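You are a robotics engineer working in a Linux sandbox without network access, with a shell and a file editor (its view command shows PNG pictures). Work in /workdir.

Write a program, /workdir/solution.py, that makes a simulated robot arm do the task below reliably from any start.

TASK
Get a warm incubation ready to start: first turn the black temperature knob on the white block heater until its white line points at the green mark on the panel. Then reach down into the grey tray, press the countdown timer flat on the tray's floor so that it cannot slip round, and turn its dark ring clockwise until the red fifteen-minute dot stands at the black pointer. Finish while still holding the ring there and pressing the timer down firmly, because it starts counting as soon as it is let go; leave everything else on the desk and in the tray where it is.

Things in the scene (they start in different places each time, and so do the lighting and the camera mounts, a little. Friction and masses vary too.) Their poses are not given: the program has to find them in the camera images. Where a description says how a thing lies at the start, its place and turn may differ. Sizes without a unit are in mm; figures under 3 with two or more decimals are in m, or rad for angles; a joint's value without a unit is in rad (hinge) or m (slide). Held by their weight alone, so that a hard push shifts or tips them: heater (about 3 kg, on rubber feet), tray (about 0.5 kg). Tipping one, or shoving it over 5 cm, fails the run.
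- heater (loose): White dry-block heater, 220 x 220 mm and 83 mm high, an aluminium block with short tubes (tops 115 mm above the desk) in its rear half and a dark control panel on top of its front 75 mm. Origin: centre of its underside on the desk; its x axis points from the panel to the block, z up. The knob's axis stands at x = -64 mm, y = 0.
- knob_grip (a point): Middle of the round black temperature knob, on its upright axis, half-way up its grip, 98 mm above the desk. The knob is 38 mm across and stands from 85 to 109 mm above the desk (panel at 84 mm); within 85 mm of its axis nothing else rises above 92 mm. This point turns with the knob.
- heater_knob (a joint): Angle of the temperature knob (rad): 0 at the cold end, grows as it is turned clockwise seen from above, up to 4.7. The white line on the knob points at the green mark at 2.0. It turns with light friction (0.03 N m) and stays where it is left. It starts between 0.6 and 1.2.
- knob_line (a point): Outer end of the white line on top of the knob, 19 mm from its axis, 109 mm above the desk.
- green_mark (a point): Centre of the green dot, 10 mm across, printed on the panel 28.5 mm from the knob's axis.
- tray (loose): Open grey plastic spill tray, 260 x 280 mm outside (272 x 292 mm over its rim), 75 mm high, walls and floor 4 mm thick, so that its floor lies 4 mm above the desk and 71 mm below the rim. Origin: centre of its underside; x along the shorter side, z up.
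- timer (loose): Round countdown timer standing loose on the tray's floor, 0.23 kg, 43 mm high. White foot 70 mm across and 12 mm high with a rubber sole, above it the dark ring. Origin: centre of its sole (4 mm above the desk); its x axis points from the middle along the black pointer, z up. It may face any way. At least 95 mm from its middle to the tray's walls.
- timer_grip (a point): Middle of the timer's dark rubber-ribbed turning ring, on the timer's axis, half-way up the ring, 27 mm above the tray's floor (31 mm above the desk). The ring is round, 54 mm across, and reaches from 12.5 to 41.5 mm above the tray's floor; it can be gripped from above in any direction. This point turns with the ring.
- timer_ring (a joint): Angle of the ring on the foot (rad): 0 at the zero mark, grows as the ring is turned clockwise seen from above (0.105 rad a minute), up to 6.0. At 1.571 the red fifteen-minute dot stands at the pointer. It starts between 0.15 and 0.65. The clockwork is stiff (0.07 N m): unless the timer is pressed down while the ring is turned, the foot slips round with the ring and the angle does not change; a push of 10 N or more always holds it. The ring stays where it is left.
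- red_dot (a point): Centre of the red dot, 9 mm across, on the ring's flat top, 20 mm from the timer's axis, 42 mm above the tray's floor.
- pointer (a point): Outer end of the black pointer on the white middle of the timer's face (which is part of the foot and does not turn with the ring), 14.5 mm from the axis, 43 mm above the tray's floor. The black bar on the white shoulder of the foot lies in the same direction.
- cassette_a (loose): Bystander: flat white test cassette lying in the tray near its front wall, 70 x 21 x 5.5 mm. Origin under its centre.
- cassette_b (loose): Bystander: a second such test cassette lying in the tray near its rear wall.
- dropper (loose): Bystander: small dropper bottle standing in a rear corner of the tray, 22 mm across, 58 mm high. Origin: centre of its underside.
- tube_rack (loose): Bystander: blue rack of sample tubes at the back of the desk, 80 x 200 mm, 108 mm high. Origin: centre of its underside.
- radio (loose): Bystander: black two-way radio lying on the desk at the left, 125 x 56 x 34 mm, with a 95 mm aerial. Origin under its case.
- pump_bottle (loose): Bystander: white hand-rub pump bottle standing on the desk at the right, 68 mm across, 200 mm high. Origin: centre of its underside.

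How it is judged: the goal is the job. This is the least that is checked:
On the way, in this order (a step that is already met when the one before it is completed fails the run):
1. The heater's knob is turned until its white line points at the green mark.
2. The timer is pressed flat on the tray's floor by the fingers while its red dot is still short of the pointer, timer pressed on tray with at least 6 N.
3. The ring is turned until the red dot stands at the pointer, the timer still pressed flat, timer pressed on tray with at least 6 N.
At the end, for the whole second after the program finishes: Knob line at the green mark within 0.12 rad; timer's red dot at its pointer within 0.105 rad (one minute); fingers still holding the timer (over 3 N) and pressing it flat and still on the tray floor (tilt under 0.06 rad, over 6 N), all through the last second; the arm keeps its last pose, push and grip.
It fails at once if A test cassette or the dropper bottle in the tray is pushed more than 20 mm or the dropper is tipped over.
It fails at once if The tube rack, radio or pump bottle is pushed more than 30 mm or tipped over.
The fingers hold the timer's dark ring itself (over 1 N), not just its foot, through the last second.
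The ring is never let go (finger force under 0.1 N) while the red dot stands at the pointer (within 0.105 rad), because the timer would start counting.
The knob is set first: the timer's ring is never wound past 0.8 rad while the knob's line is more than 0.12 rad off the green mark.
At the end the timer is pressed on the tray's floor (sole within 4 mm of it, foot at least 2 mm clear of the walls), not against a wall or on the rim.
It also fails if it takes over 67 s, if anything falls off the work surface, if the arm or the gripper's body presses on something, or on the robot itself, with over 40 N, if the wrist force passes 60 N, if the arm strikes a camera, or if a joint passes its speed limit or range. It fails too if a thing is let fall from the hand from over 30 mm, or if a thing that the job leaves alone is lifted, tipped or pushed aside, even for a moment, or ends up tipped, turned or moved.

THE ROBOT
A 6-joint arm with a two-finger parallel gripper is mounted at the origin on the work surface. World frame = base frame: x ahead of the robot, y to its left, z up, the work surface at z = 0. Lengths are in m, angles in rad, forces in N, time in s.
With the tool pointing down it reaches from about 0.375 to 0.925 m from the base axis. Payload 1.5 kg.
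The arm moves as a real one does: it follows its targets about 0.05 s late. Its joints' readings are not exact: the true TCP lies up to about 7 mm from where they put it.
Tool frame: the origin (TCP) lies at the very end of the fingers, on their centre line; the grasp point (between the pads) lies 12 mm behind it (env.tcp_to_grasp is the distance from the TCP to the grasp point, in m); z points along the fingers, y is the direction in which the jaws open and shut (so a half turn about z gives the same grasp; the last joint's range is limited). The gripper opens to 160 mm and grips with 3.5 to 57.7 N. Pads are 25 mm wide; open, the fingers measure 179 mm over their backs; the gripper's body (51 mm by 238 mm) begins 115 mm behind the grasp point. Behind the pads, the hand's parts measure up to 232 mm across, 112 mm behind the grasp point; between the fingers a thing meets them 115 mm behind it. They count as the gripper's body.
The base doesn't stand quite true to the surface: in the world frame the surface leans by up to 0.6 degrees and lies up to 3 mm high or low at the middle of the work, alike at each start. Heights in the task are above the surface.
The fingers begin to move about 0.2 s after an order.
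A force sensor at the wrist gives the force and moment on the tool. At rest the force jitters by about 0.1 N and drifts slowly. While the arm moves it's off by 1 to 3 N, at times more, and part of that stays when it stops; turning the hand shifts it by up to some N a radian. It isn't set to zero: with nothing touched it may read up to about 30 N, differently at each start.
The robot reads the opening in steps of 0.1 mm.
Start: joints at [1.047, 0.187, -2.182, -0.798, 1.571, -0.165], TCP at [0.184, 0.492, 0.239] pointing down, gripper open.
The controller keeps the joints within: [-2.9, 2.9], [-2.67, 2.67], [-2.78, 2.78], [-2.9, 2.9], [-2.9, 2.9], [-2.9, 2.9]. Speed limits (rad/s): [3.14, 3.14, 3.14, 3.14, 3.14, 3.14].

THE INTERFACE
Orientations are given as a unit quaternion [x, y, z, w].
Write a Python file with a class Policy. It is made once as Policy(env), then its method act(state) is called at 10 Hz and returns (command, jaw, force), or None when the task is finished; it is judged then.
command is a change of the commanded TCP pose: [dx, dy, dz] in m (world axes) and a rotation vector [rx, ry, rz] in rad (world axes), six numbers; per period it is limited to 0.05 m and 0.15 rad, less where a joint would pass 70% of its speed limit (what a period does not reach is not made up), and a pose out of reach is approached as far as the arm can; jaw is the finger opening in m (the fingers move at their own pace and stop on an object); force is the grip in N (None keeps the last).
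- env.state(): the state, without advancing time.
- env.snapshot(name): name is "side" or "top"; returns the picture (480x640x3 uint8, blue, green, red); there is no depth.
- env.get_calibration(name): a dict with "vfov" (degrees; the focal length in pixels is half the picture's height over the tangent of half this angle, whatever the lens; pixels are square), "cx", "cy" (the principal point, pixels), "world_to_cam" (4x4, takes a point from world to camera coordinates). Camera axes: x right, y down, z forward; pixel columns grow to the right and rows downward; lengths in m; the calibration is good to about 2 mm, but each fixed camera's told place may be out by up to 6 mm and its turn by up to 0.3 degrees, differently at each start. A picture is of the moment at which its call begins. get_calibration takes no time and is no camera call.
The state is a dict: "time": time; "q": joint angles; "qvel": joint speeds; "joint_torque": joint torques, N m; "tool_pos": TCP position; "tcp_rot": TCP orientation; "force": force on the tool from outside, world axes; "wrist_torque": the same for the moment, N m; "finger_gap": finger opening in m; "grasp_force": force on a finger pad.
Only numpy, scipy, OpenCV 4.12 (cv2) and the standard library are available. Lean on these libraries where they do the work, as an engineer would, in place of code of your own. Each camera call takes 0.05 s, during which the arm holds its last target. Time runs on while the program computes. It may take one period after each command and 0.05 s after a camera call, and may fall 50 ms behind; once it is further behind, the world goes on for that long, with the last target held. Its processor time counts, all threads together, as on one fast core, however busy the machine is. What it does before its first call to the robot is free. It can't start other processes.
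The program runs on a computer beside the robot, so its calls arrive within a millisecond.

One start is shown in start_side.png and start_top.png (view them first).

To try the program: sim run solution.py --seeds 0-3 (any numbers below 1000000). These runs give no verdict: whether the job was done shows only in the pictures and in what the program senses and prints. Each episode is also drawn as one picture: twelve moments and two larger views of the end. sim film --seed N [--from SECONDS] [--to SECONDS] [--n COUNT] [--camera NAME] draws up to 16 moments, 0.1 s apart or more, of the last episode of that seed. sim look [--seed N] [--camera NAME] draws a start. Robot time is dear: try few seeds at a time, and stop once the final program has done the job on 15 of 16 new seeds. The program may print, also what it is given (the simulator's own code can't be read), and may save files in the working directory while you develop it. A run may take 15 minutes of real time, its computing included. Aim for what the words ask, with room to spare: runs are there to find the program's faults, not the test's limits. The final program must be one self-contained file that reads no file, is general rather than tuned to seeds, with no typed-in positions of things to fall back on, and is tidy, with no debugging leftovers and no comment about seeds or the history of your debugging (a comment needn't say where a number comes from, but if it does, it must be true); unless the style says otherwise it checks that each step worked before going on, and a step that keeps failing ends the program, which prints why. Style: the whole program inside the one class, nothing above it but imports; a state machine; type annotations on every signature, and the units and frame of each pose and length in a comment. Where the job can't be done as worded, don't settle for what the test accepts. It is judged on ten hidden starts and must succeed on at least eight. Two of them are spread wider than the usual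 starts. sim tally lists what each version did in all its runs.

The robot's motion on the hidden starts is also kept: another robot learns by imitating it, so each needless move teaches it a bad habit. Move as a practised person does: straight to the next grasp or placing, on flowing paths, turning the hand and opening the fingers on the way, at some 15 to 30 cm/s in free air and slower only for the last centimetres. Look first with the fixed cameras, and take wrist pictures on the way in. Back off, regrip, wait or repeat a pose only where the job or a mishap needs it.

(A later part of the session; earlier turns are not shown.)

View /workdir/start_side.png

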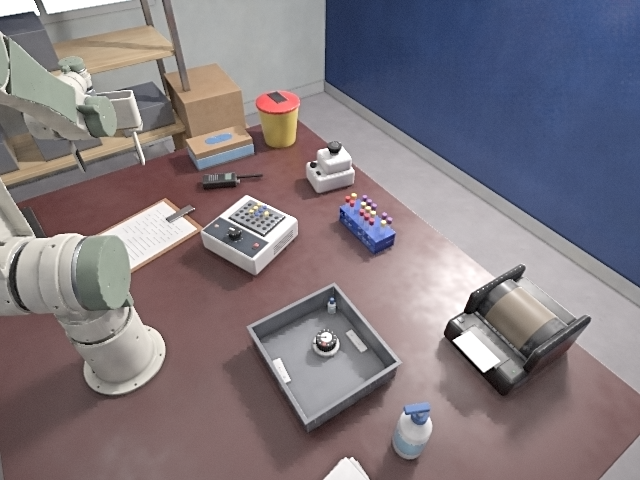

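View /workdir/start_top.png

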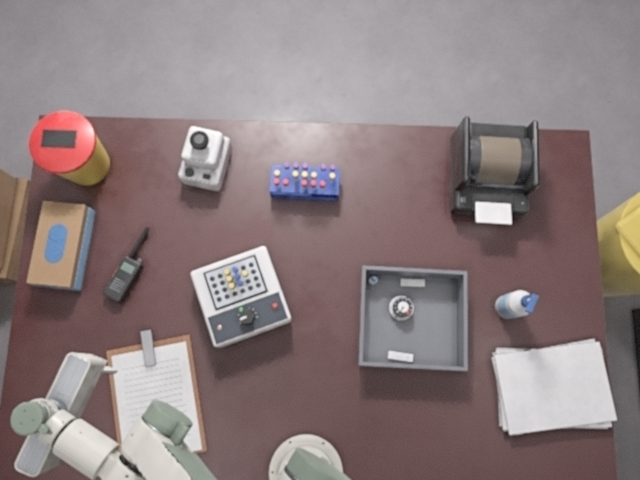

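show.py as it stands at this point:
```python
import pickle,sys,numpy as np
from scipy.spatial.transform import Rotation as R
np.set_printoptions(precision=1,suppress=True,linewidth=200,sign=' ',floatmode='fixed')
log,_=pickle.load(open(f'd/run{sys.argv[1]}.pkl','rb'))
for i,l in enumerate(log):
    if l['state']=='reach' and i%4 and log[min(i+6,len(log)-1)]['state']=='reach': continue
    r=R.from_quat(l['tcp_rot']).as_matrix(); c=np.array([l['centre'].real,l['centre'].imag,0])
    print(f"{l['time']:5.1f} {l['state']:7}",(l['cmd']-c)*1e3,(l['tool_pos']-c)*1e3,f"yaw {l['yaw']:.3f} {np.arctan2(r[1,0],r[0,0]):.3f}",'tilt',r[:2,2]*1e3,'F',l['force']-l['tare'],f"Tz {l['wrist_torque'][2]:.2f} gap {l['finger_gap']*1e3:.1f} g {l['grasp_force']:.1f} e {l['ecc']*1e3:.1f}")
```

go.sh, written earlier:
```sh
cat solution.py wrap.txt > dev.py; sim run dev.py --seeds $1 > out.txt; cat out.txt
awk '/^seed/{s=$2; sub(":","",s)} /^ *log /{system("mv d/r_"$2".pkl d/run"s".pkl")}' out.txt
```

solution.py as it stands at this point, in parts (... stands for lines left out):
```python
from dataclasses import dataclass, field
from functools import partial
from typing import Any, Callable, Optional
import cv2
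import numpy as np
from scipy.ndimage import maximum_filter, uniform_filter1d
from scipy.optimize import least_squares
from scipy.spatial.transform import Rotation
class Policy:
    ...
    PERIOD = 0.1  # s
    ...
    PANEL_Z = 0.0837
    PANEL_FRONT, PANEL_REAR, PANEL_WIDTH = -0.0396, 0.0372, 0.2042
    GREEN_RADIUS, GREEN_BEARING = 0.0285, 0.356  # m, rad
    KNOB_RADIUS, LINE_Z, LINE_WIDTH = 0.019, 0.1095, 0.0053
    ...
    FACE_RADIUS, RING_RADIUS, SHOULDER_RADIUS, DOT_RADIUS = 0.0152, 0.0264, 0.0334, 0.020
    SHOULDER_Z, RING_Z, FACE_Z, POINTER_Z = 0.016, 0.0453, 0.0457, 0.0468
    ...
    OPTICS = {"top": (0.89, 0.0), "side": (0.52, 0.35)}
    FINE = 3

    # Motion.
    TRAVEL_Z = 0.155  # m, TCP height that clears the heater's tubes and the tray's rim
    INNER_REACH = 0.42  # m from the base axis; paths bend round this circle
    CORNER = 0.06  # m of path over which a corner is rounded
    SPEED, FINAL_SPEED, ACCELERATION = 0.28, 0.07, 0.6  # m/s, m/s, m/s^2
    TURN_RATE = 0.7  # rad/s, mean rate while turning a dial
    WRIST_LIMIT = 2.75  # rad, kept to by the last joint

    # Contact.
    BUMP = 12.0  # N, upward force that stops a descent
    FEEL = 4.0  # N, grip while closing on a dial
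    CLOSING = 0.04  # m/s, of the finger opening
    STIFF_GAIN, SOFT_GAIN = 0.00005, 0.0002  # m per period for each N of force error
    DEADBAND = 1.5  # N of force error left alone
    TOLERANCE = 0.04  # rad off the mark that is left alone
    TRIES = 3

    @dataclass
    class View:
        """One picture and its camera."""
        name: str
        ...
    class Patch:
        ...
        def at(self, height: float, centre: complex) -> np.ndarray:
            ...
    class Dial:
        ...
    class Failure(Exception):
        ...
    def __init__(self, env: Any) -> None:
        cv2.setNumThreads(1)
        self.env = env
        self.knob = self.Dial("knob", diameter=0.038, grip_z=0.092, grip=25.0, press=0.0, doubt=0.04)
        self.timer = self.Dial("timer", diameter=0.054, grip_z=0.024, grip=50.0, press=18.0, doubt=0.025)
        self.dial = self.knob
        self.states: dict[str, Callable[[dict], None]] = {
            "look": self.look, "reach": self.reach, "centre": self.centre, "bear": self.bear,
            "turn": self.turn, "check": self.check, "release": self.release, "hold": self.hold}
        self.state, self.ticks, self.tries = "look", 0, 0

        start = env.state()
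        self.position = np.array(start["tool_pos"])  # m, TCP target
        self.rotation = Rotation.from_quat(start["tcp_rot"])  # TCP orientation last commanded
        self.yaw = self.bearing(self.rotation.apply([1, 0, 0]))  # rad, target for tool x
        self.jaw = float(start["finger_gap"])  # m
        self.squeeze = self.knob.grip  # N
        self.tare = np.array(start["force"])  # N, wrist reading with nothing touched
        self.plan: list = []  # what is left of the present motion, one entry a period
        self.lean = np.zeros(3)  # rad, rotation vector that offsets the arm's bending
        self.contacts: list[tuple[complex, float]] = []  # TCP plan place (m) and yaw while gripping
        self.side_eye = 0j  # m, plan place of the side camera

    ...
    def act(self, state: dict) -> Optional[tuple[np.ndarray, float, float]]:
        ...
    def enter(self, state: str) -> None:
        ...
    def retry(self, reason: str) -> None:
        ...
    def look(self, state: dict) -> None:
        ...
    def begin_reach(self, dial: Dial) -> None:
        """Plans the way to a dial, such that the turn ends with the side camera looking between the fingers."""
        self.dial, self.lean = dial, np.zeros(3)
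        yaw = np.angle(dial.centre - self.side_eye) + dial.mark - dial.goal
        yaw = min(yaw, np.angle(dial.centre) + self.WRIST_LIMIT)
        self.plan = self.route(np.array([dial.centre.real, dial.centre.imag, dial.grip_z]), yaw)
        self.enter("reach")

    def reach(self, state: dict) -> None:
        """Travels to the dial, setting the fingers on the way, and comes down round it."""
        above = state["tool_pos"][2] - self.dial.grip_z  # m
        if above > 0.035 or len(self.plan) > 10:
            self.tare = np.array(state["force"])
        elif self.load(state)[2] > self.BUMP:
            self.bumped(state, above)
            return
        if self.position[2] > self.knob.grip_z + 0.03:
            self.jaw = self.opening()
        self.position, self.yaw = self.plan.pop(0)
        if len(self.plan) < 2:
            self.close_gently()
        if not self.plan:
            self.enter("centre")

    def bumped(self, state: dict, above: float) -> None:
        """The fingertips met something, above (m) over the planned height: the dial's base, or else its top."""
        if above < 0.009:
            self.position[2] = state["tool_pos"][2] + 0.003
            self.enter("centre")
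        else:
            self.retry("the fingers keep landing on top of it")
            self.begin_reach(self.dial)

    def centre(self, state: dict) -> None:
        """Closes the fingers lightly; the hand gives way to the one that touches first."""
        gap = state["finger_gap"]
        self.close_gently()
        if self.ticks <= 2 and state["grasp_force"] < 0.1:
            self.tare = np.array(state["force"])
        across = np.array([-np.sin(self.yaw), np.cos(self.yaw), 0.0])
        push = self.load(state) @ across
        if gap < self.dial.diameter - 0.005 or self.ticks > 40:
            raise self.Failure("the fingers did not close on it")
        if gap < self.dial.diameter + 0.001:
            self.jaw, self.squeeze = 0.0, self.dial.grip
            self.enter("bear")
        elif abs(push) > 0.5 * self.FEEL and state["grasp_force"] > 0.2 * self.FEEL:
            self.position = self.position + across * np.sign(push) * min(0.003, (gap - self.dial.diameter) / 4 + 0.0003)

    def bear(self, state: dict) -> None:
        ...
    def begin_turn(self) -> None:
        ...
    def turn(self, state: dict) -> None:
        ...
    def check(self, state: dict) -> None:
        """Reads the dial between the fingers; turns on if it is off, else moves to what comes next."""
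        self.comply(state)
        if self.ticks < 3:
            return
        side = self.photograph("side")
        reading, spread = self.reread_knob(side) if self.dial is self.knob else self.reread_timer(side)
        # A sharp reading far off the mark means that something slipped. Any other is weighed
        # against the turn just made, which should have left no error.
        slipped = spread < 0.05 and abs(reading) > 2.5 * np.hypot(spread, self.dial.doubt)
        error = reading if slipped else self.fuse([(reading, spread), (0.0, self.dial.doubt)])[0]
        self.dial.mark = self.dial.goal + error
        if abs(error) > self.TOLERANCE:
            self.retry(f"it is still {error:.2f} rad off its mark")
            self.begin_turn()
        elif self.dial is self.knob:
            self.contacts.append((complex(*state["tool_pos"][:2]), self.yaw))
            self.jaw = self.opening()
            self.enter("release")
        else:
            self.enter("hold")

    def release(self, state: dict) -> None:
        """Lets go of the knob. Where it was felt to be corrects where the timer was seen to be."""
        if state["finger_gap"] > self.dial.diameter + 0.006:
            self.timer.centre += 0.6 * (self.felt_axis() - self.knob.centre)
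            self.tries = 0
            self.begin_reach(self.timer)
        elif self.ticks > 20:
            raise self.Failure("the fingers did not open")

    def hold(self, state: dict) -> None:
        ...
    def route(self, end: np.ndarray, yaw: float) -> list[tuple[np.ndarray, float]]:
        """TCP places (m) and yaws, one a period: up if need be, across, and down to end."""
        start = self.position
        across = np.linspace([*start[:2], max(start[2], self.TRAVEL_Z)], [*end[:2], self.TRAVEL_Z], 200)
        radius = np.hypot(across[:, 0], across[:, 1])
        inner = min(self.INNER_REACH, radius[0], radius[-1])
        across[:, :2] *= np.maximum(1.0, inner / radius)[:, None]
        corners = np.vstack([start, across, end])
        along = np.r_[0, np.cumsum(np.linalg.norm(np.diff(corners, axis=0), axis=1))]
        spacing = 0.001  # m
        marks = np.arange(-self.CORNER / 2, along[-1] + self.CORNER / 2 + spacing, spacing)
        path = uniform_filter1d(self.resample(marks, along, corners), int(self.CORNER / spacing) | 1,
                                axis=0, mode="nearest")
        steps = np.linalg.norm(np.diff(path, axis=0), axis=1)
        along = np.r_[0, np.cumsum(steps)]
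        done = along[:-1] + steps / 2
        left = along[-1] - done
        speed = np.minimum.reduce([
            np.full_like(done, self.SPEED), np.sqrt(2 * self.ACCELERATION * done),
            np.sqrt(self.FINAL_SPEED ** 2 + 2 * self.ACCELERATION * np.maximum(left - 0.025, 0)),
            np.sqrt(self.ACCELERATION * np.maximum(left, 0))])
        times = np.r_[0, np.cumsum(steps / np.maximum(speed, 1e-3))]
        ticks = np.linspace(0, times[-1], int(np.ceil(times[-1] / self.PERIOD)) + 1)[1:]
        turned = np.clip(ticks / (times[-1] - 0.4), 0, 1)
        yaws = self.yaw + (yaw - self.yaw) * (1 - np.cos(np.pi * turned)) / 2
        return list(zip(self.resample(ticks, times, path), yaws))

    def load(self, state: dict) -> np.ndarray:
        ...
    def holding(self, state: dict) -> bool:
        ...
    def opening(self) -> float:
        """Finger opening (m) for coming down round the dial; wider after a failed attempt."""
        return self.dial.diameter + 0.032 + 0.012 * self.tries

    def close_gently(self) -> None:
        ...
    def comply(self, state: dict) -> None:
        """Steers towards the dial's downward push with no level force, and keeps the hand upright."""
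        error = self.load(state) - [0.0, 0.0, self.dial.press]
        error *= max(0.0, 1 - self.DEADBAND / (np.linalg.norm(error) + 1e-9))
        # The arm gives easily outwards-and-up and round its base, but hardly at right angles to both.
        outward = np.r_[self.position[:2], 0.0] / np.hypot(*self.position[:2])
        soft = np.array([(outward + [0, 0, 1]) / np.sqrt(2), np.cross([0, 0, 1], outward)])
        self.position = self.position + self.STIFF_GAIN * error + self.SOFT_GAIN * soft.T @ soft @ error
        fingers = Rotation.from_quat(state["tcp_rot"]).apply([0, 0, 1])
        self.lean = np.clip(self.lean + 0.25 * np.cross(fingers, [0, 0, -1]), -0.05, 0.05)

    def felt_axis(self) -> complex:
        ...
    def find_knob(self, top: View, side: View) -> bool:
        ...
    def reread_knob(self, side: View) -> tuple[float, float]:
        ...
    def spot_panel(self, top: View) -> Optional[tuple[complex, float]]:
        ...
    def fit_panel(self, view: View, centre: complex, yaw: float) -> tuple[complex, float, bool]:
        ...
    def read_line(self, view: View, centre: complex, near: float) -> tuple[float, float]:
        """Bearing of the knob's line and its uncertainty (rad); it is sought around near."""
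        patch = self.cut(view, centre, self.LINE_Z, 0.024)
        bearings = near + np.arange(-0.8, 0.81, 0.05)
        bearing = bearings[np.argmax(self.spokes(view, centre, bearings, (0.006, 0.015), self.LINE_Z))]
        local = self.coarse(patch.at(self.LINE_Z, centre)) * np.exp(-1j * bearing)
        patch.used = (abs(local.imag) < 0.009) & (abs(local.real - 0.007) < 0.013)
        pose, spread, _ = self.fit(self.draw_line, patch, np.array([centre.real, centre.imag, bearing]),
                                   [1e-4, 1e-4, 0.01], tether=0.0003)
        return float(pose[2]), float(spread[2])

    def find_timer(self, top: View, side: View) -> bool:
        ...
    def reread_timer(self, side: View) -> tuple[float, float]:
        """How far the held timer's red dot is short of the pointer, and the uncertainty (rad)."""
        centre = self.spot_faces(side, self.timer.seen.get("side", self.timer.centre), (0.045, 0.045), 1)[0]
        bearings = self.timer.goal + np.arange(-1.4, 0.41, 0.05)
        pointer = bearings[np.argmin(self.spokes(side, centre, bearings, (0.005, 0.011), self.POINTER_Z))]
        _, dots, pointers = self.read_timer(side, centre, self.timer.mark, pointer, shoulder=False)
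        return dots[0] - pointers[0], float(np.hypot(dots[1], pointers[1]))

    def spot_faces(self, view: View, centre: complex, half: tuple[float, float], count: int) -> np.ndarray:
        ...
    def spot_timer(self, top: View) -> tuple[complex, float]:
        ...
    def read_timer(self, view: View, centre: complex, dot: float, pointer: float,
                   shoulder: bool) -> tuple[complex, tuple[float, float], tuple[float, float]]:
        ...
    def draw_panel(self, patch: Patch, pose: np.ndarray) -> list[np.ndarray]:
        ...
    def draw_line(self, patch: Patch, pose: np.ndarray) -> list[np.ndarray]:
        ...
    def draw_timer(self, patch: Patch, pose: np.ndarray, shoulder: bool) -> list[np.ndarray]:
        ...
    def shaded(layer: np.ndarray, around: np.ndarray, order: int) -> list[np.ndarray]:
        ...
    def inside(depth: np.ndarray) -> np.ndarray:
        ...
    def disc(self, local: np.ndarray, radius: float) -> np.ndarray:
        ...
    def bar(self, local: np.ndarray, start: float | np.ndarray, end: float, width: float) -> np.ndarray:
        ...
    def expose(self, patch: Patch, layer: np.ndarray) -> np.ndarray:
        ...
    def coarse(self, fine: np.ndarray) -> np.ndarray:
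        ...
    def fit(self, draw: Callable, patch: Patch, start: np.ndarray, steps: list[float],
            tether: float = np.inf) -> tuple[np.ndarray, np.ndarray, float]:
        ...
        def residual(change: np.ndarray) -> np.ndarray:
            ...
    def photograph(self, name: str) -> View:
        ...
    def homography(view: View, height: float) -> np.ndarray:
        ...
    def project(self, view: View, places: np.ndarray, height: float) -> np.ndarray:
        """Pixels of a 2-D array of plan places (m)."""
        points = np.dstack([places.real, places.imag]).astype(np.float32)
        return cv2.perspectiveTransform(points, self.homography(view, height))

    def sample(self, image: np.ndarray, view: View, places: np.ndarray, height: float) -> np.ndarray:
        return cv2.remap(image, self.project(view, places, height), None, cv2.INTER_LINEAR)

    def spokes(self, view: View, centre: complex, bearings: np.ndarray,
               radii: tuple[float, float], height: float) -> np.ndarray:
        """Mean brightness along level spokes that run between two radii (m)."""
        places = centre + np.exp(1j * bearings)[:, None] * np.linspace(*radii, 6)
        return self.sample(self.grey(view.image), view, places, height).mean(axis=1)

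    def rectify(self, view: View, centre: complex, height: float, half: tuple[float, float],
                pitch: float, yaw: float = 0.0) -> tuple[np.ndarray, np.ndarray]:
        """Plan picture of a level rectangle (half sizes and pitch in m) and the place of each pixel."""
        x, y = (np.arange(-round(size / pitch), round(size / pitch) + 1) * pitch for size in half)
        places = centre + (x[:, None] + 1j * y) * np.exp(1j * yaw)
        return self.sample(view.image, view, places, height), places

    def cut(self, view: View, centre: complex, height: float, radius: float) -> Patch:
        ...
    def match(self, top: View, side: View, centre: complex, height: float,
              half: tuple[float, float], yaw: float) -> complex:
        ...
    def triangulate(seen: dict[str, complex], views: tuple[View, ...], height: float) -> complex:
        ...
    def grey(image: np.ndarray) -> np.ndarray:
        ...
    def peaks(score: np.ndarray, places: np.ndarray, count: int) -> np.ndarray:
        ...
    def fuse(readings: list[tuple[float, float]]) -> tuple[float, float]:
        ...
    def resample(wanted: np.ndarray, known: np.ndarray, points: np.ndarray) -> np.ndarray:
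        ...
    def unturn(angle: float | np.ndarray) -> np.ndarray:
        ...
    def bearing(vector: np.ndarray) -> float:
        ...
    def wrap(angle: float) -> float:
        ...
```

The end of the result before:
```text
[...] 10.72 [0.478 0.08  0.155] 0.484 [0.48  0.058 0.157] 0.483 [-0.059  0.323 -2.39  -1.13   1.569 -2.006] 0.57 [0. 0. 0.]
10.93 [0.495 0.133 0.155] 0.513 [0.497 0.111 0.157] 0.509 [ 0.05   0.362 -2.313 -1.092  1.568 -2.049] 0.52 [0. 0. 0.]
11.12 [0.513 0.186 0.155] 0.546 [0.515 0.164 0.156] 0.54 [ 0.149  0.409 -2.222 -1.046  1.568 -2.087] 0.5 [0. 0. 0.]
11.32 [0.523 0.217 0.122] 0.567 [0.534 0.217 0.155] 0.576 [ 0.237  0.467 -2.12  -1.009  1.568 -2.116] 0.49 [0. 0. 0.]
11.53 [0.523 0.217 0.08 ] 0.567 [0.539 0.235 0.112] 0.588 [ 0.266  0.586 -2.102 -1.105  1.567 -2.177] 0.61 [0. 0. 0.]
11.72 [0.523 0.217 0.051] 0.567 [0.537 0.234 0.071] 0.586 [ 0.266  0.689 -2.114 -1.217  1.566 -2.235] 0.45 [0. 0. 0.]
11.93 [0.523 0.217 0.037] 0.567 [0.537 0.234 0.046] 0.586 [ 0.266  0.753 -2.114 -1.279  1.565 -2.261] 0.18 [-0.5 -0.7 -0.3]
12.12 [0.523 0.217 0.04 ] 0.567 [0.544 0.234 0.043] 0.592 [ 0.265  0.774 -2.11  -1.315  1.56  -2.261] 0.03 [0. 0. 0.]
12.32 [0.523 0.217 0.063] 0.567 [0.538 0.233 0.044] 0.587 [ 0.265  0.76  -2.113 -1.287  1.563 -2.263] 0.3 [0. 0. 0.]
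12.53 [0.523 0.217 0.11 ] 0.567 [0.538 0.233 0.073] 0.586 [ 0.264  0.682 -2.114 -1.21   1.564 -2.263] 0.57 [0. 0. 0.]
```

```bash
cd /workdir; python3 - <<'E'
import pickle,numpy as np
np.set_printoptions(precision=3,suppress=True,linewidth=200)
log,_=pickle.load(open('d/run6.pkl','rb'))
for i,l in enumerate(log[-48:]):
    print(round(l['time'],2),l['cmd'],l['tool_pos'],round(l['yaw'],2),l['finger_gap'],(l['force']-l['tare']).round(1))
E
python3 show.py 2 | grep -E "centre|bear|turn"; sim film --seed 6 --from 11.5 --to 16 --n 6
```

```text
10.32 [ 0.442 -0.026  0.155] [ 0.444 -0.048  0.157] 1.77 0.08600000000000001 [0. 0. 0.]
10.43 [0.451 0.001 0.155] [ 0.453 -0.022  0.157] 1.85 0.08600000000000001 [0. 0. 0.]
10.53 [0.46  0.027 0.155] [0.462 0.005 0.157] 1.93 0.08600000000000001 [0. 0. 0.]
10.62 [0.469 0.054 0.155] [0.471 0.031 0.157] 2.01 0.08600000000000001 [0. 0. 0.]
10.72 [0.478 0.08  0.155] [0.48  0.058 0.157] 2.09 0.08600000000000001 [0. 0. 0.]
10.82 [0.486 0.107 0.155] [0.488 0.084 0.157] 2.16 0.08600000000000001 [0. 0. 0.]
10.93 [0.495 0.133 0.155] [0.497 0.111 0.157] 2.23 0.08600000000000001 [0. 0. 0.]
11.03 [0.504 0.16  0.155] [0.506 0.137 0.156] 2.29 0.08600000000000001 [0. 0. 0.]
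11.12 [0.513 0.186 0.155] [0.515 0.164 0.156] 2.35 0.08600000000000001 [0. 0. 0.]
11.22 [0.521 0.211 0.146] [0.523 0.19  0.156] 2.4 0.08600000000000001 [0. 0. 0.]
11.32 [0.523 0.217 0.122] [0.534 0.217 0.155] 2.45 0.08600000000000001 [0. 0. 0.]
11.43 [0.523 0.217 0.099] [0.542 0.236 0.142] 2.49 0.08600000000000001 [0. 0. 0.]
11.53 [0.523 0.217 0.08 ] [0.539 0.235 0.112] 2.51 0.08600000000000001 [0. 0. 0.]
11.62 [0.523 0.217 0.063] [0.537 0.234 0.088] 2.54 0.08600000000000001 [0. 0. 0.]
11.72 [0.523 0.217 0.051] [0.537 0.234 0.071] 2.55 0.08600000000000001 [0. 0. 0.]
11.82 [0.523 0.217 0.044] [0.537 0.234 0.056] 2.55 0.08600000000000001 [-0.4 -1.  -0.3]
11.93 [0.523 0.217 0.037] [0.537 0.234 0.046] 2.55 0.08600000000000001 [-0.5 -0.7 -0.3]
12.03 [0.523 0.217 0.037] [0.539 0.233 0.042] 2.55 0.08600000000000001 [-13.   -2.5  29.1]
12.12 [0.523 0.217 0.04 ] [0.544 0.234 0.043] 2.55 0.08610000000000001 [0. 0. 0.]
12.22 [0.523 0.217 0.049] [0.543 0.234 0.043] 2.55 0.08600000000000001 [0. 0. 0.]
12.32 [0.523 0.217 0.063] [0.538 0.233 0.044] 2.55 0.08600000000000001 [0. 0. 0.]
12.43 [0.523 0.217 0.084] [0.538 0.233 0.056] 2.55 0.08600000000000001 [0. 0. 0.]
12.53 [0.523 0.217 0.11 ] [0.538 0.233 0.073] 2.55 0.08600000000000001 [0. 0. 0.]
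12.62 [0.523 0.217 0.137] [0.537 0.233 0.096] 2.55 0.08600000000000001 [0. 0. 0.]
12.72 [0.523 0.217 0.118] [0.538 0.233 0.124] 2.55 0.08600000000000001 [0. 0. 0.]
12.82 [0.523 0.217 0.096] [0.55  0.238 0.147] 2.55 0.08600000000000001 [0. 0. 0.]
12.93 [0.523 0.217 0.077] [0.542 0.233 0.114] 2.55 0.08600000000000001 [0. 0. 0.]
13.03 [0.523 0.217 0.061] [0.537 0.233 0.086] 2.55 0.09530000000000001 [0. 0. 0.]
13.12 [0.523 0.217 0.05 ] [0.538 0.233 0.069] 2.55 0.09770000000000001 [0. 0. 0.]
13.22 [0.523 0.217 0.044] [0.538 0.233 0.055] 2.55 0.098 [-0.3 -2.  -1.2]
13.32 [0.523 0.217 0.037] [0.538 0.233 0.046] 2.55 0.098 [-0.9 -1.5 -0.7]
13.43 [0.523 0.217 0.03 ] [0.539 0.233 0.041] 2.55 0.098 [-4.1 -1.1  8. ]
13.53 [0.523 0.217 0.03 ] [0.543 0.233 0.037] 2.55 0.098 [-5.4 -6.6 20.4]
13.62 [0.523 0.217 0.033] [0.545 0.233 0.036] 2.55 0.098 [0. 0. 0.]
13.72 [0.523 0.217 0.042] [0.538 0.233 0.031] 2.55 0.098 [0. 0. 0.]
13.82 [0.523 0.217 0.057] [0.539 0.233 0.037] 2.55 0.098 [0. 0. 0.]
13.93 [0.523 0.217 0.078] [0.539 0.232 0.05 ] 2.55 0.098 [0. 0. 0.]
14.03 [0.523 0.217 0.105] [0.539 0.233 0.068] 2.55 0.098 [0. 0. 0.]
14.12 [0.523 0.217 0.132] [0.538 0.232 0.092] 2.55 0.098 [0. 0. 0.]
14.22 [0.523 0.217 0.121] [0.539 0.233 0.121] 2.55 0.098 [0. 0. 0.]
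14.32 [0.523 0.217 0.099] [0.549 0.237 0.145] 2.55 0.098 [0. 0. 0.]
14.43 [0.523 0.217 0.079] [0.544 0.234 0.119] 2.55 0.098 [0. 0. 0.]
14.53 [0.523 0.217 0.063] [0.538 0.233 0.09 ] 2.55 0.1073 [0. 0. 0.]
14.62 [0.523 0.217 0.051] [0.538 0.233 0.071] 2.55 0.1097 [0. 0. 0.]
14.72 [0.523 0.217 0.044] [0.538 0.233 0.056] 2.55 0.11 [ 0.  -1.2  0.8]
14.82 [0.523 0.217 0.037] [0.538 0.233 0.047] 2.55 0.11 [-0.6 -0.7  0.7]
14.93 [0.523 0.217 0.03 ] [0.539 0.233 0.042] 2.55 0.11 [-0.6 -0.4  2.4]
15.03 [0.523 0.217 0.03 ] [0.545 0.234 0.04 ] 2.55 0.11 [-1.2 -4.8 19.9]
  4.5 centre  [-0.0 -0.0 92.0] [  0.3   1.4  93.0] yaw 1.720 1.719 tilt [-1.7  6.9] F [ 0.0  0.0  0.0] Tz -0.02 gap 70.0 g 0.0 e 0.0
  4.6 centre  [-0.0 -0.0 92.0] [  0.9   1.3  93.1] yaw 1.720 1.720 tilt [ 0.1  5.9] F [ 0.0  0.0  0.0] Tz -0.02 gap 66.6 g 0.0 e 0.0
  4.7 centre  [-0.0 -0.0 92.0] [  0.9   1.4  93.1] yaw 1.720 1.720 tilt [-0.0  5.8] F [ 0.0  0.1 -0.2] Tz -0.02 gap 62.6 g 0.1 e 0.0
  4.8 centre  [-3.0 -0.4 92.0] [-0.7  0.3 92.9] yaw 1.720 1.719 tilt [-4.0  2.2] F [-7.2  0.6  5.0] Tz -0.08 gap 58.7 g 3.6 e 0.0
  4.9 centre  [-5.9 -0.9 92.0] [-2.1  0.1 92.9] yaw 1.720 1.721 tilt [-5.5  0.5] F [-6.1 -2.0  2.9] Tz -0.02 gap 55.9 g 3.1 e 0.0
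  5.0 centre  [-8.9 -1.3 92.0] [-4.7 -0.1 93.0] yaw 1.720 1.721 tilt [-4.1  1.4] F [-3.0 -2.5 -0.5] Tz 0.02 gap 50.9 g 1.6 e 0.0
  5.1 centre  [-11.3  -1.7  92.0] [-6.9  0.2 93.1] yaw 1.720 1.721 tilt [-1.6  4.0] F [-1.7 -2.5 -1.2] Tz 0.01 gap 46.7 g 0.9 e 0.0
  5.2 centre  [-11.3  -1.7  92.0] [-9.0  0.4 93.2] yaw 1.720 1.720 tilt [ 0.4  6.4] F [-1.0 -1.3 -1.1] Tz -0.02 gap 42.7 g 0.5 e 0.0
  5.3 centre  [-11.3  -1.7  92.0] [-10.8   0.1  93.1] yaw 1.720 1.720 tilt [-0.6  6.2] F [-3.8 -0.0  1.5] Tz -0.05 gap 38.7 g 1.8 e 0.0
  5.4 bear    [-11.9  -1.9  92.1] [-11.2  -0.1  93.1] yaw 1.720 1.720 tilt [-1.6  5.4] F [-6.5  0.7  4.6] Tz -0.05 gap 37.4 g 25.0 e 0.0
  5.5 turn    [-12.4  -2.1  92.0] [-11.2  -0.1  93.1] yaw 1.698 1.720 tilt [-1.2  5.3] F [-5.8  0.6  3.6] Tz -0.05 gap 37.4 g 25.0 e 0.0
  5.6 turn    [-12.6  -2.2  91.9] [-11.3  -0.0  93.1] yaw 1.656 1.709 tilt [ 0.3  4.8] F [-2.6 -0.5 -0.3] Tz 0.00 gap 37.4 g 25.0 e 0.0
  5.7 turn    [-12.8  -2.3  91.6] [-11.3  -0.0  93.2] yaw 1.595 1.676 tilt [ 1.6  4.4] F [ 0.3 -1.6 -3.7] Tz -0.01 gap 37.4 g 25.0 e 0.0
  5.8 turn    [-13.0  -2.3  91.2] [-11.3  -0.0  93.2] yaw 1.519 1.624 tilt [ 2.4  3.7] F [ 0.9 -1.3 -5.2] Tz -0.00 gap 37.4 g 25.0 e 0.0
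  5.9 turn    [-13.1  -2.4  91.1] [-11.2  -0.1  93.2] yaw 1.432 1.556 tilt [ 3.3  2.8] F [-0.9 -0.3 -1.4] Tz 0.01 gap 37.4 g 25.0 e 0.0
  6.0 turn    [-13.1  -2.3  91.1] [-11.2  -0.1  93.1] yaw 1.337 1.473 tilt [ 4.0  2.1] F [-1.1  1.1 -0.0] Tz 0.01 gap 37.4 g 25.0 e 0.0
  6.1 turn    [-13.1  -2.3  91.1] [-11.2  -0.1  93.1] yaw 1.240 1.382 tilt [ 4.0  2.0] F [-0.6  0.9 -0.6] Tz 0.01 gap 37.4 g 25.0 e 0.0
  6.2 turn    [-13.1  -2.3  91.1] [-11.2  -0.1  93.1] yaw 1.145 1.286 tilt [ 4.1  1.9] F [ 0.3  0.9 -1.1] Tz 0.01 gap 37.4 g 25.0 e 0.0
  6.3 turn    [-13.1  -2.3  91.1] [-11.1  -0.1  93.1] yaw 1.058 1.190 tilt [ 3.9  1.6] F [ 0.8  0.8 -1.7] Tz 0.01 gap 37.4 g 25.0 e 0.0
  6.4 turn    [-13.1  -2.2  91.0] [-11.1  -0.1  93.1] yaw 0.982 1.099 tilt [ 3.5  0.7] F [ 0.9  0.5 -1.8] Tz 0.01 gap 37.4 g 25.0 e 0.0
  6.5 turn    [-13.1  -2.2  91.0] [-11.1  -0.1  93.1] yaw 0.921 1.017 tilt [ 3.1 -0.1] F [ 1.3 -0.2 -1.6] Tz 0.01 gap 37.4 g 25.0 e 0.0
  6.6 turn    [-13.1  -2.2  90.9] [-11.0  -0.2  93.2] yaw 0.879 0.950 tilt [ 2.9 -0.8] F [ 1.4 -0.6 -2.3] Tz 0.02 gap 37.4 g 25.0 e 0.0
  6.7 turn    [-13.0  -2.1  90.8] [-11.0  -0.2  93.2] yaw 0.857 0.899 tilt [ 2.8 -1.2] F [ 2.3  0.1 -2.5] Tz 0.01 gap 37.4 g 25.0 e 0.0
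 10.3 centre  [ 0.0 -0.0 24.0] [  0.4   1.4  25.2] yaw 2.294 2.294 tilt [-4.9  4.9] F [ 0.0  0.0  0.0] Tz -0.02 gap 86.0 g 0.0 e 0.0
 10.4 centre  [ 0.0 -0.0 24.0] [  1.0   1.4  25.1] yaw 2.294 2.294 tilt [-3.1  5.1] F [ 0.0  0.0  0.0] Tz -0.02 gap 82.6 g 0.0 e 0.0
 10.5 centre  [ 0.0 -0.0 24.0] [  1.0   1.4  25.3] yaw 2.294 2.294 tilt [-2.9  5.1] F [-0.1  0.1 -0.1] Tz -0.03 gap 78.6 g 0.0 e 0.0
 10.6 centre  [ 0.0 -0.0 24.0] [  1.2   1.5  25.4] yaw 2.294 2.294 tilt [-2.5  5.2] F [ 0.2  0.1  0.1] Tz -0.02 gap 74.6 g 0.0 e 0.0
 10.7 centre  [-2.2 -2.0 24.0] [  0.6   0.8  25.1] yaw 2.294 2.294 tilt [-3.5  3.1] F [-3.1 -1.2  2.6] Tz -0.06 gap 70.7 g 1.5 e 0.0
 10.8 centre  [-2.2 -2.0 24.0] [  0.9   0.7  25.6] yaw 2.294 2.295 tilt [-1.3  5.0] F [ 0.7  0.3 -0.2] Tz -0.02 gap 66.6 g 0.0 e 0.0
 10.9 centre  [-2.2 -2.0 24.0] [-1.3 -0.9 25.2] yaw 2.294 2.294 tilt [-3.1  4.7] F [-0.5 -0.6 -0.4] Tz -0.02 gap 62.6 g 0.0 e 0.0
 11.0 centre  [-2.2 -2.0 24.0] [-1.5 -1.0 25.2] yaw 2.294 2.294 tilt [-3.4  4.3] F [-1.0 -0.5 -0.3] Tz -0.03 gap 58.6 g 0.6 e 0.0
 11.1 centre  [-2.2 -2.0 24.0] [-1.5 -0.9 25.2] yaw 2.294 2.294 tilt [-3.3  4.4] F [-0.7 -0.7 -0.3] Tz -0.02 gap 54.7 g 0.5 e 0.0
 11.2 bear    [-4.0 -2.6 21.3] [-1.5 -0.8 25.2] yaw 2.294 2.294 tilt [-3.4  5.1] F [-0.3 -0.3 -1.1] Tz -0.02 gap 52.9 g 50.0 e 0.0
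 11.3 bear    [-5.5 -2.9 19.0] [-0.8 -0.5 25.2] yaw 2.294 2.294 tilt [ 0.4  6.0] F [-0.3  0.5  1.0] Tz -0.02 gap 52.9 g 50.0 e 0.0
 11.4 bear    [-6.0 -2.4 19.4] [-0.4 -0.6 24.9] yaw 2.294 2.294 tilt [ 8.9  5.6] F [-8.9  0.1 26.9] Tz -0.07 gap 52.9 g 50.2 e 0.0
 11.5 turn    [-6.3 -1.9 20.0] [-0.1 -0.7 24.9] yaw 2.277 2.294 tilt [ 11.9   4.7] F [-7.4  0.3 27.3] Tz -0.05 gap 52.9 g 50.2 e 0.0
 11.6 turn    [-6.3 -1.9 20.0] [-0.2 -0.6 25.0] yaw 2.242 2.285 tilt [ 9.3  2.7] F [  0.2   0.2  16.1] Tz 0.05 gap 52.9 g 50.1 e 0.0
 11.7 turn    [-6.5 -2.1 19.4] [-0.2 -0.6 25.0] yaw 2.192 2.258 tilt [ 6.2  1.4] F [  2.1   0.1  11.8] Tz 0.05 gap 52.9 g 50.1 e 0.0
 11.8 turn    [-6.6 -2.1 19.3] [-0.2 -0.6 25.0] yaw 2.127 2.215 tilt [ 5.2  1.2] F [  0.6   0.2  15.6] Tz 0.06 gap 52.9 g 50.1 e 0.0
 11.9 turn    [-6.6 -2.1 19.3] [-0.1 -0.5 25.0] yaw 2.050 2.157 tilt [ 5.0  1.3] F [ 0.3 -0.4 16.7] Tz 0.06 gap 52.9 g 50.1 e 0.0
 12.0 turn    [-6.5 -2.1 19.4] [-0.1 -0.5 25.0] yaw 1.963 2.086 tilt [ 4.6  1.3] F [-1.0  0.3 20.0] Tz 0.06 gap 52.9 g 50.1 e 0.0
 12.1 turn    [-6.5 -2.1 19.4] [-0.0 -0.5 24.9] yaw 1.868 2.004 tilt [ 3.8  1.3] F [-0.2  0.1 18.2] Tz 0.06 gap 52.9 g 50.1 e 0.0
 12.2 turn    [-6.6 -2.0 19.3] [ 0.0 -0.4 24.9] yaw 1.769 1.913 tilt [ 3.2  1.3] F [  0.5   0.7  16.5] Tz 0.06 gap 52.9 g 50.1 e 0.0
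 12.3 turn    [-6.6 -2.0 19.3] [ 0.2 -0.4 25.0] yaw 1.668 1.816 tilt [ 3.1  1.3] F [ 0.8 -0.5 17.2] Tz 0.06 gap 52.9 g 50.1 e 0.0
 12.4 turn    [-6.6 -2.0 19.3] [ 0.2 -0.4 25.0] yaw 1.569 1.716 tilt [ 3.1  0.9] F [  0.5   0.7  16.5] Tz 0.07 gap 52.9 g 50.1 e 0.0
 12.5 turn    [-6.6 -2.1 19.2] [ 0.3 -0.4 25.0] yaw 1.475 1.616 tilt [ 3.1  0.6] F [ 1.0 -0.5 16.0] Tz 0.06 gap 52.9 g 50.1 e 0.0
 12.6 turn    [-6.6 -2.1 19.1] [ 0.4 -0.4 25.0] yaw 1.387 1.519 tilt [ 3.1  0.3] F [  1.6   0.3  15.5] Tz 0.06 gap 52.9 g 50.1 e 0.0
 12.7 turn    [-6.6 -2.1 19.1] [ 0.5 -0.4 25.0] yaw 1.310 1.429 tilt [ 3.1  0.2] F [  1.4   0.1  16.2] Tz 0.05 gap 52.9 g 50.0 e 0.0
 12.8 turn    [-6.5 -2.1 19.1] [ 0.6 -0.4 25.0] yaw 1.246 1.347 tilt [ 3.0  0.1] F [  1.3   0.6  16.7] Tz 0.05 gap 52.9 g 50.0 e 0.0
 12.9 turn    [-6.5 -2.1 19.1] [ 0.6 -0.5 25.0] yaw 1.195 1.276 tilt [ 2.8 -0.3] F [  0.6   1.1  17.4] Tz 0.05 gap 52.9 g 50.0 e 0.0
 13.0 turn    [-6.5 -2.1 19.1] [ 0.7 -0.5 25.0] yaw 1.161 1.219 tilt [ 2.6 -0.6] F [  1.3   0.1  16.5] Tz 0.06 gap 52.9 g 50.0 e 0.0
 13.1 turn    [-6.5 -2.1 19.0] [ 0.8 -0.5 25.0] yaw 1.143 1.177 tilt [ 2.2 -0.8] F [  1.3   0.4  16.1] Tz 0.05 gap 52.9 g 50.0 e 0.0
picture: /workdir/pics/part_0_6.png
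```

```bash
cd /workdir; python3 - <<'E'
s=open('solution.py').read()
def rep(a,b):
    global s
    assert a in s,a
    s=s.replace(a,b)
rep('''        yaw = np.angle(dial.centre - self.side_eye) + dial.mark - dial.goal
        yaw = min(yaw, np.angle(dial.centre) + self.WRIST_LIMIT)
''','''        turn = dial.mark - dial.goal
        yaws = np.angle(dial.centre - self.side_eye) + turn + np.pi * np.arange(-2, 3)
        twist = yaws - np.angle(dial.centre)
        yaws = yaws[(twist < self.TWIST_LIMITS[1]) & (twist - turn > self.TWIST_LIMITS[0])]
        yaw = yaws[np.argmin(abs(yaws - self.yaw))]
''')
rep("    WRIST_LIMIT = 2.75  # rad, kept to by the last joint\n","    TWIST_LIMITS = (-2.75, 2.6)  # rad, yaw less the TCP's bearing, that keep the last joint in range\n")
a=s.index("        steps = np.linalg.norm(np.diff(path");b=s.index("        ticks = np.linspace(0, times")
s=s[:a]+'''        moves = np.diff(path, axis=0)
        steps = np.linalg.norm(moves, axis=1) + 1e-9
        done = np.cumsum(steps) - steps / 2
        left = steps.sum() - done
        curvature = np.linalg.norm(np.gradient(moves / steps[:, None], axis=0), axis=1) / steps
        # Squared speed: capped in the open, in bends and at both ends, then held to the acceleration.
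        cap = np.minimum.reduce([
            np.where(left < 0.025, self.FINAL_SPEED, self.SPEED) ** 2, self.SWERVE / (curvature + 1e-6),
            2 * self.ACCELERATION * done, self.ACCELERATION * left])
        ramp = 2 * self.ACCELERATION * done
        cap = np.minimum.accumulate(cap - ramp) + ramp
        cap = np.minimum.accumulate((cap + ramp)[::-1])[::-1] - ramp
        times = np.r_[0, np.cumsum(steps / np.sqrt(np.maximum(cap, 1e-6)))]
'''+s[b:]
rep("    TURN_RATE","    SWERVE = 1.5  # m/s^2, sideways acceleration in a bend\n    TURN_RATE")
rep('''            self.begin_reach(self.dial)
''','''            self.jaw = self.opening()
            self.begin_reach(self.dial)
''')
rep('''            self.tare = np.array(state["force"])
        across =''','''            self.tare = np.array(state["force"])
            self.free_place = complex(*state["tool_pos"][:2])
        across =''')
rep('''            self.position = self.position + across * np.sign(push) * min(0.003, (gap - self.dial.diameter) / 4 + 0.0003)
''','''            self.first_finger = float(np.sign(push))
            step = min(0.003, (gap - self.dial.diameter) / 4 + 0.0003)  # m
            self.position = self.position + across * self.first_finger * step
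''')
rep('''            self.jaw, self.squeeze = 0.0, self.dial.grip
''','''            if self.dial is self.knob:
                # A lone finger rolls the knob by as much as it has moved along its own pad.
                along = ((complex(*state["tool_pos"][:2]) - self.free_place) * np.exp(-1j * self.yaw)).real
                self.knob.mark -= self.first_finger * along / self.KNOB_RADIUS
            self.jaw, self.squeeze = 0.0, self.dial.grip
''')
rep('''        self.contacts: list''','''        self.free_place = 0j  # m, TCP plan place before the fingers touch the dial
        self.first_finger = 0.0  # side of tool y (+1 or -1) on which a finger touched first
        self.contacts: list''')
rep("self.dial.diameter + 0.032 +","self.dial.diameter + 0.038 +")
rep("CLOSING = 0.04 ","CLOSING = 0.045 ")
rep("+= 0.6 * (self.felt","+= 0.85 * (self.felt")
rep("abs(reading) > 2.5 *","abs(reading) > 3 *")
rep("slipped = spread < 0.05 and","slipped = spread < self.SHARP and")
rep("    TRIES = 3","    SHARP = 0.05  # rad, uncertainty under which a camera reading counts as sharp\n    TRIES = 3")
rep('''        error *= max(0.0, 1 - self.DEADBAND / (np.linalg.norm(error) + 1e-9))
''','''        size = np.linalg.norm(error) + 1e-9
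        error *= np.clip(size - self.DEADBAND, 0.0, self.LARGEST_ERROR) / size
''')
rep("    DEADBAND = 1.5  # N of force error left alone\n","    DEADBAND, LARGEST_ERROR = 1.5, 10.0  # N of force error left alone, and the most acted on\n")
rep('''        bearings = self.timer.goal + np.arange(-1.4, 0.41, 0.05)
        pointer = bearings[np.argmin(self.spokes(side, centre, bearings, (0.005, 0.011), self.POINTER_Z))]
        _, dots, pointers = self.read_timer(side, centre, self.timer.mark, pointer, shoulder=False)
''','''        _, dots, pointers = self.read_timer(side, centre, self.timer.mark, self.timer.goal, shoulder=False)
        if pointers[1] > self.SHARP:  # glare hides the pointer: take it to be where it was
            pointers = (self.timer.goal, 0.03)
''')
rep('''        bearing = bearings[np.argmax(self.spokes(view, centre, bearings, (0.006, 0.015), self.LINE_Z))]
''','''        spokes = centre + np.exp(1j * bearings)[:, None] * np.linspace(0.006, 0.015, 6)
        bearing = bearings[np.argmax(self.sample(self.grey(view.image), view, spokes, self.LINE_Z).mean(axis=1))]
''')
a=s.index("    def spokes");b=s.index("    def rectify(")
s=s[:a]+s[b:]
open('solution.py','w').write(s)
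w=open('wrap.txt').read()
w=w.replace("    def audit(s):","""    def centre(s,st):
        m=s.dial.mark; super().centre(st)
        if s.state!='centre' and s.dial is s.knob: print('roll %.3f yaw %.2f'%(s.dial.mark-m,s.yaw))
    def audit(s):""").replace("AUDIT=AWAY=PROBE=True","AUDIT=AWAY=PROBE=True")
w=w.replace("print('log',s.id);","print('max|q6| %.2f'%max(abs(l['q'][5]) for l in s.log)); print('log',s.id);")
open('wrap.txt','w').write(w)
E
bash go.sh 4-8
```

```text
seed 4: ran (22.12 s, 0.52 s of it while the program computed)
  peaks (forces smoothed over 0.04 s; joint_speed as a share of its limit): {'wrist_N': 20.87, 'joint_speed': 0.33}
  printed:
    roll 0.000 yaw 2.06
    reread knob [-0.004  0.027]
    felt-seen mm (0.7+2.7j) {'top': (2+3j), 'side': (-0.8+2.1j)}
    reread timer [-0.058  0.042]
    Knob set; timer wound to fifteen minutes and held down.
    done at 14.325
    felt-seen mm (2.6-0.3j) {'top': (3.4+3j), 'side': (2.7+0.3j)}
    hold push [18.8 19.3] tilt [ 0.    -0.002]
    true final force [ 0.1 -0.5 19.1]
    room under tips mm 12.5
    AUDIT top heater moved 0j knob err 0.003+-0.024 | timer moved (0.4+2.5j) err 0.003+-0.019 dot -0.016 ptr -0.038
    AUDIT side heater moved 0j knob err -0.016+-0.019 | timer moved (0.6+2.4j) err -0.007+-0.043 dot -0.018 ptr -0.030
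    max|q6| 2.74
    log 166706957
seed 5: ran (20.94 s, 0.89 s of it while the program computed)
  peaks (forces smoothed over 0.04 s; joint_speed as a share of its limit): {'wrist_N': 25.48, 'joint_speed': 0.46}
  printed:
    roll -0.025 yaw 2.07
    reread knob [0.145 0.024]
    reread knob [-0.021  0.074]
    felt-seen mm (-4.3-2.7j) {'top': (-4.6-0.6j), 'side': (-4.8-6.9j)}
    reread timer [-0.046  0.041]
    Knob set; timer wound to fifteen minutes and held down.
    done at 13.325
    felt-seen mm (0.1+2.1j) {'top': (-2.6+1.7j), 'side': (-5-3j)}
    hold push [19.9 20.4] tilt [0.002 0.   ]
    true final force [-2.5  0.3 20.4]
    room under tips mm 10.4
    AUDIT top heater moved 0.1j knob err -0.116+-0.013 | timer moved (-1.8+3.1j) err 0.012+-0.011 dot 0.001 ptr -0.026
    AUDIT side heater moved (-0-0j) knob err -0.086+-0.053 | timer moved (-1.8+2.8j) err -0.035+-0.044 dot -0.018 ptr 0.002
    max|q6| 2.70
    log 42479097
seed 6: ran (22.71 s, 0.41 s of it while the program computed)
  peaks (forces smoothed over 0.04 s; joint_speed as a share of its limit): {'wrist_N': 22.67, 'joint_speed': 0.33}
  printed:
    roll -0.023 yaw -1.01
    reread knob [0.042 0.032]
    felt-seen mm (-4.4+3.6j) {'top': (-2.9+7.7j), 'side': (-6.7-1.7j)}
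    reread timer [0.009 0.041]
    Knob set; timer wound to fifteen minutes and held down.
    done at 14.975
    felt-seen mm (1.3+0.3j) {'top': (0.5+6.1j), 'side': (-7-3.3j)}
    hold push [17.  17.2] tilt [-0.     0.001]
    true final force [ 1.5  0.7 17.3]
    room under tips mm 12.5
    AUDIT top heater moved 0j knob err 0.035+-0.024 | timer moved (1+4.1j) err -0.009+-0.016 dot -0.039 ptr -0.027
    AUDIT side heater moved (-0+0j) knob err 0.047+-0.021 | timer moved (1.4+4.4j) err -0.104+-0.028 dot -0.040 ptr 0.068
    max|q6| 2.23
    log 697885408
seed 7: ran (21.56 s, 0.61 s of it while the program computed)
  peaks (forces smoothed over 0.04 s; joint_speed as a share of its limit): {'wrist_N': 23.43, 'joint_speed': 0.5}
  printed:
    roll -0.005 yaw 2.32
    reread knob [0.153 0.061]
    reread knob [0.055 0.066]
    felt-seen mm (-1-2.3j) {'top': (-2.8+0.3j), 'side': (-0-7.3j)}
    reread timer [0.065 0.03 ]
    Knob set; timer wound to fifteen minutes and held down.
    done at 13.8333
    felt-seen mm (-0.8+4.1j) {'top': (-3.1+5.8j), 'side': (-1.2-2.1j)}
    hold push [18.3 18.4] tilt [0.002 0.   ]
    true final force [-2.   0.9 18.3]
    room under tips mm 11.6
    AUDIT top heater moved (-0+0j) knob err -0.033+-0.015 | timer moved (-1.3+4.3j) err 0.024+-0.017 dot -0.061 ptr -0.057
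    AUDIT side heater moved (0.1+0.1j) knob err -0.027+-0.058 | timer moved (-1+4.3j) err 0.029+-0.049 dot -0.062 ptr -0.062
    max|q6| 2.59
    log 56708467
seed 8: ran (21.39 s, 0.19 s of it while the program computed)
  peaks (forces smoothed over 0.04 s; joint_speed as a share of its limit): {'wrist_N': 23.51, 'joint_speed': 0.37}
  printed:
    roll 0.000 yaw -0.80
    reread knob [0.007 0.017]
    felt-seen mm (-3.9+6.7j) {'top': (-4.8+5.5j), 'side': (-2.5+8.5j)}
    reread timer [-0.027  0.034]
    Knob set; timer wound to fifteen minutes and held down.
    done at 13.7833
    felt-seen mm (1.5+0.8j) {'top': (-2.8+4.8j), 'side': (-0+9.6j)}
    hold push [18.1 18.3] tilt [-0.     0.001]
    true final force [-2.4 -0.3 18.2]
    room under tips mm 11.8
    AUDIT top heater moved (-0+0j) knob err -0.046+-0.023 | timer moved (0.9+3.3j) err -0.014+-0.019 dot -0.033 ptr -0.030
    AUDIT side heater moved -0j knob err -0.021+-0.017 | timer moved (1.1+3.6j) err -0.063+-0.050 dot -0.027 ptr 0.025
    max|q6| 2.02
    log 73271343
seed 4 drawn, picture: /workdir/pics/film_32_4.png
seed 5 drawn, picture: /workdir/pics/film_32_5.png
seed 6 drawn, picture: /workdir/pics/film_32_6.png
seed 7 drawn, picture: /workdir/pics/film_32_7.png
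seed 8 drawn, picture: /workdir/pics/film_32_8.png
5 run
```

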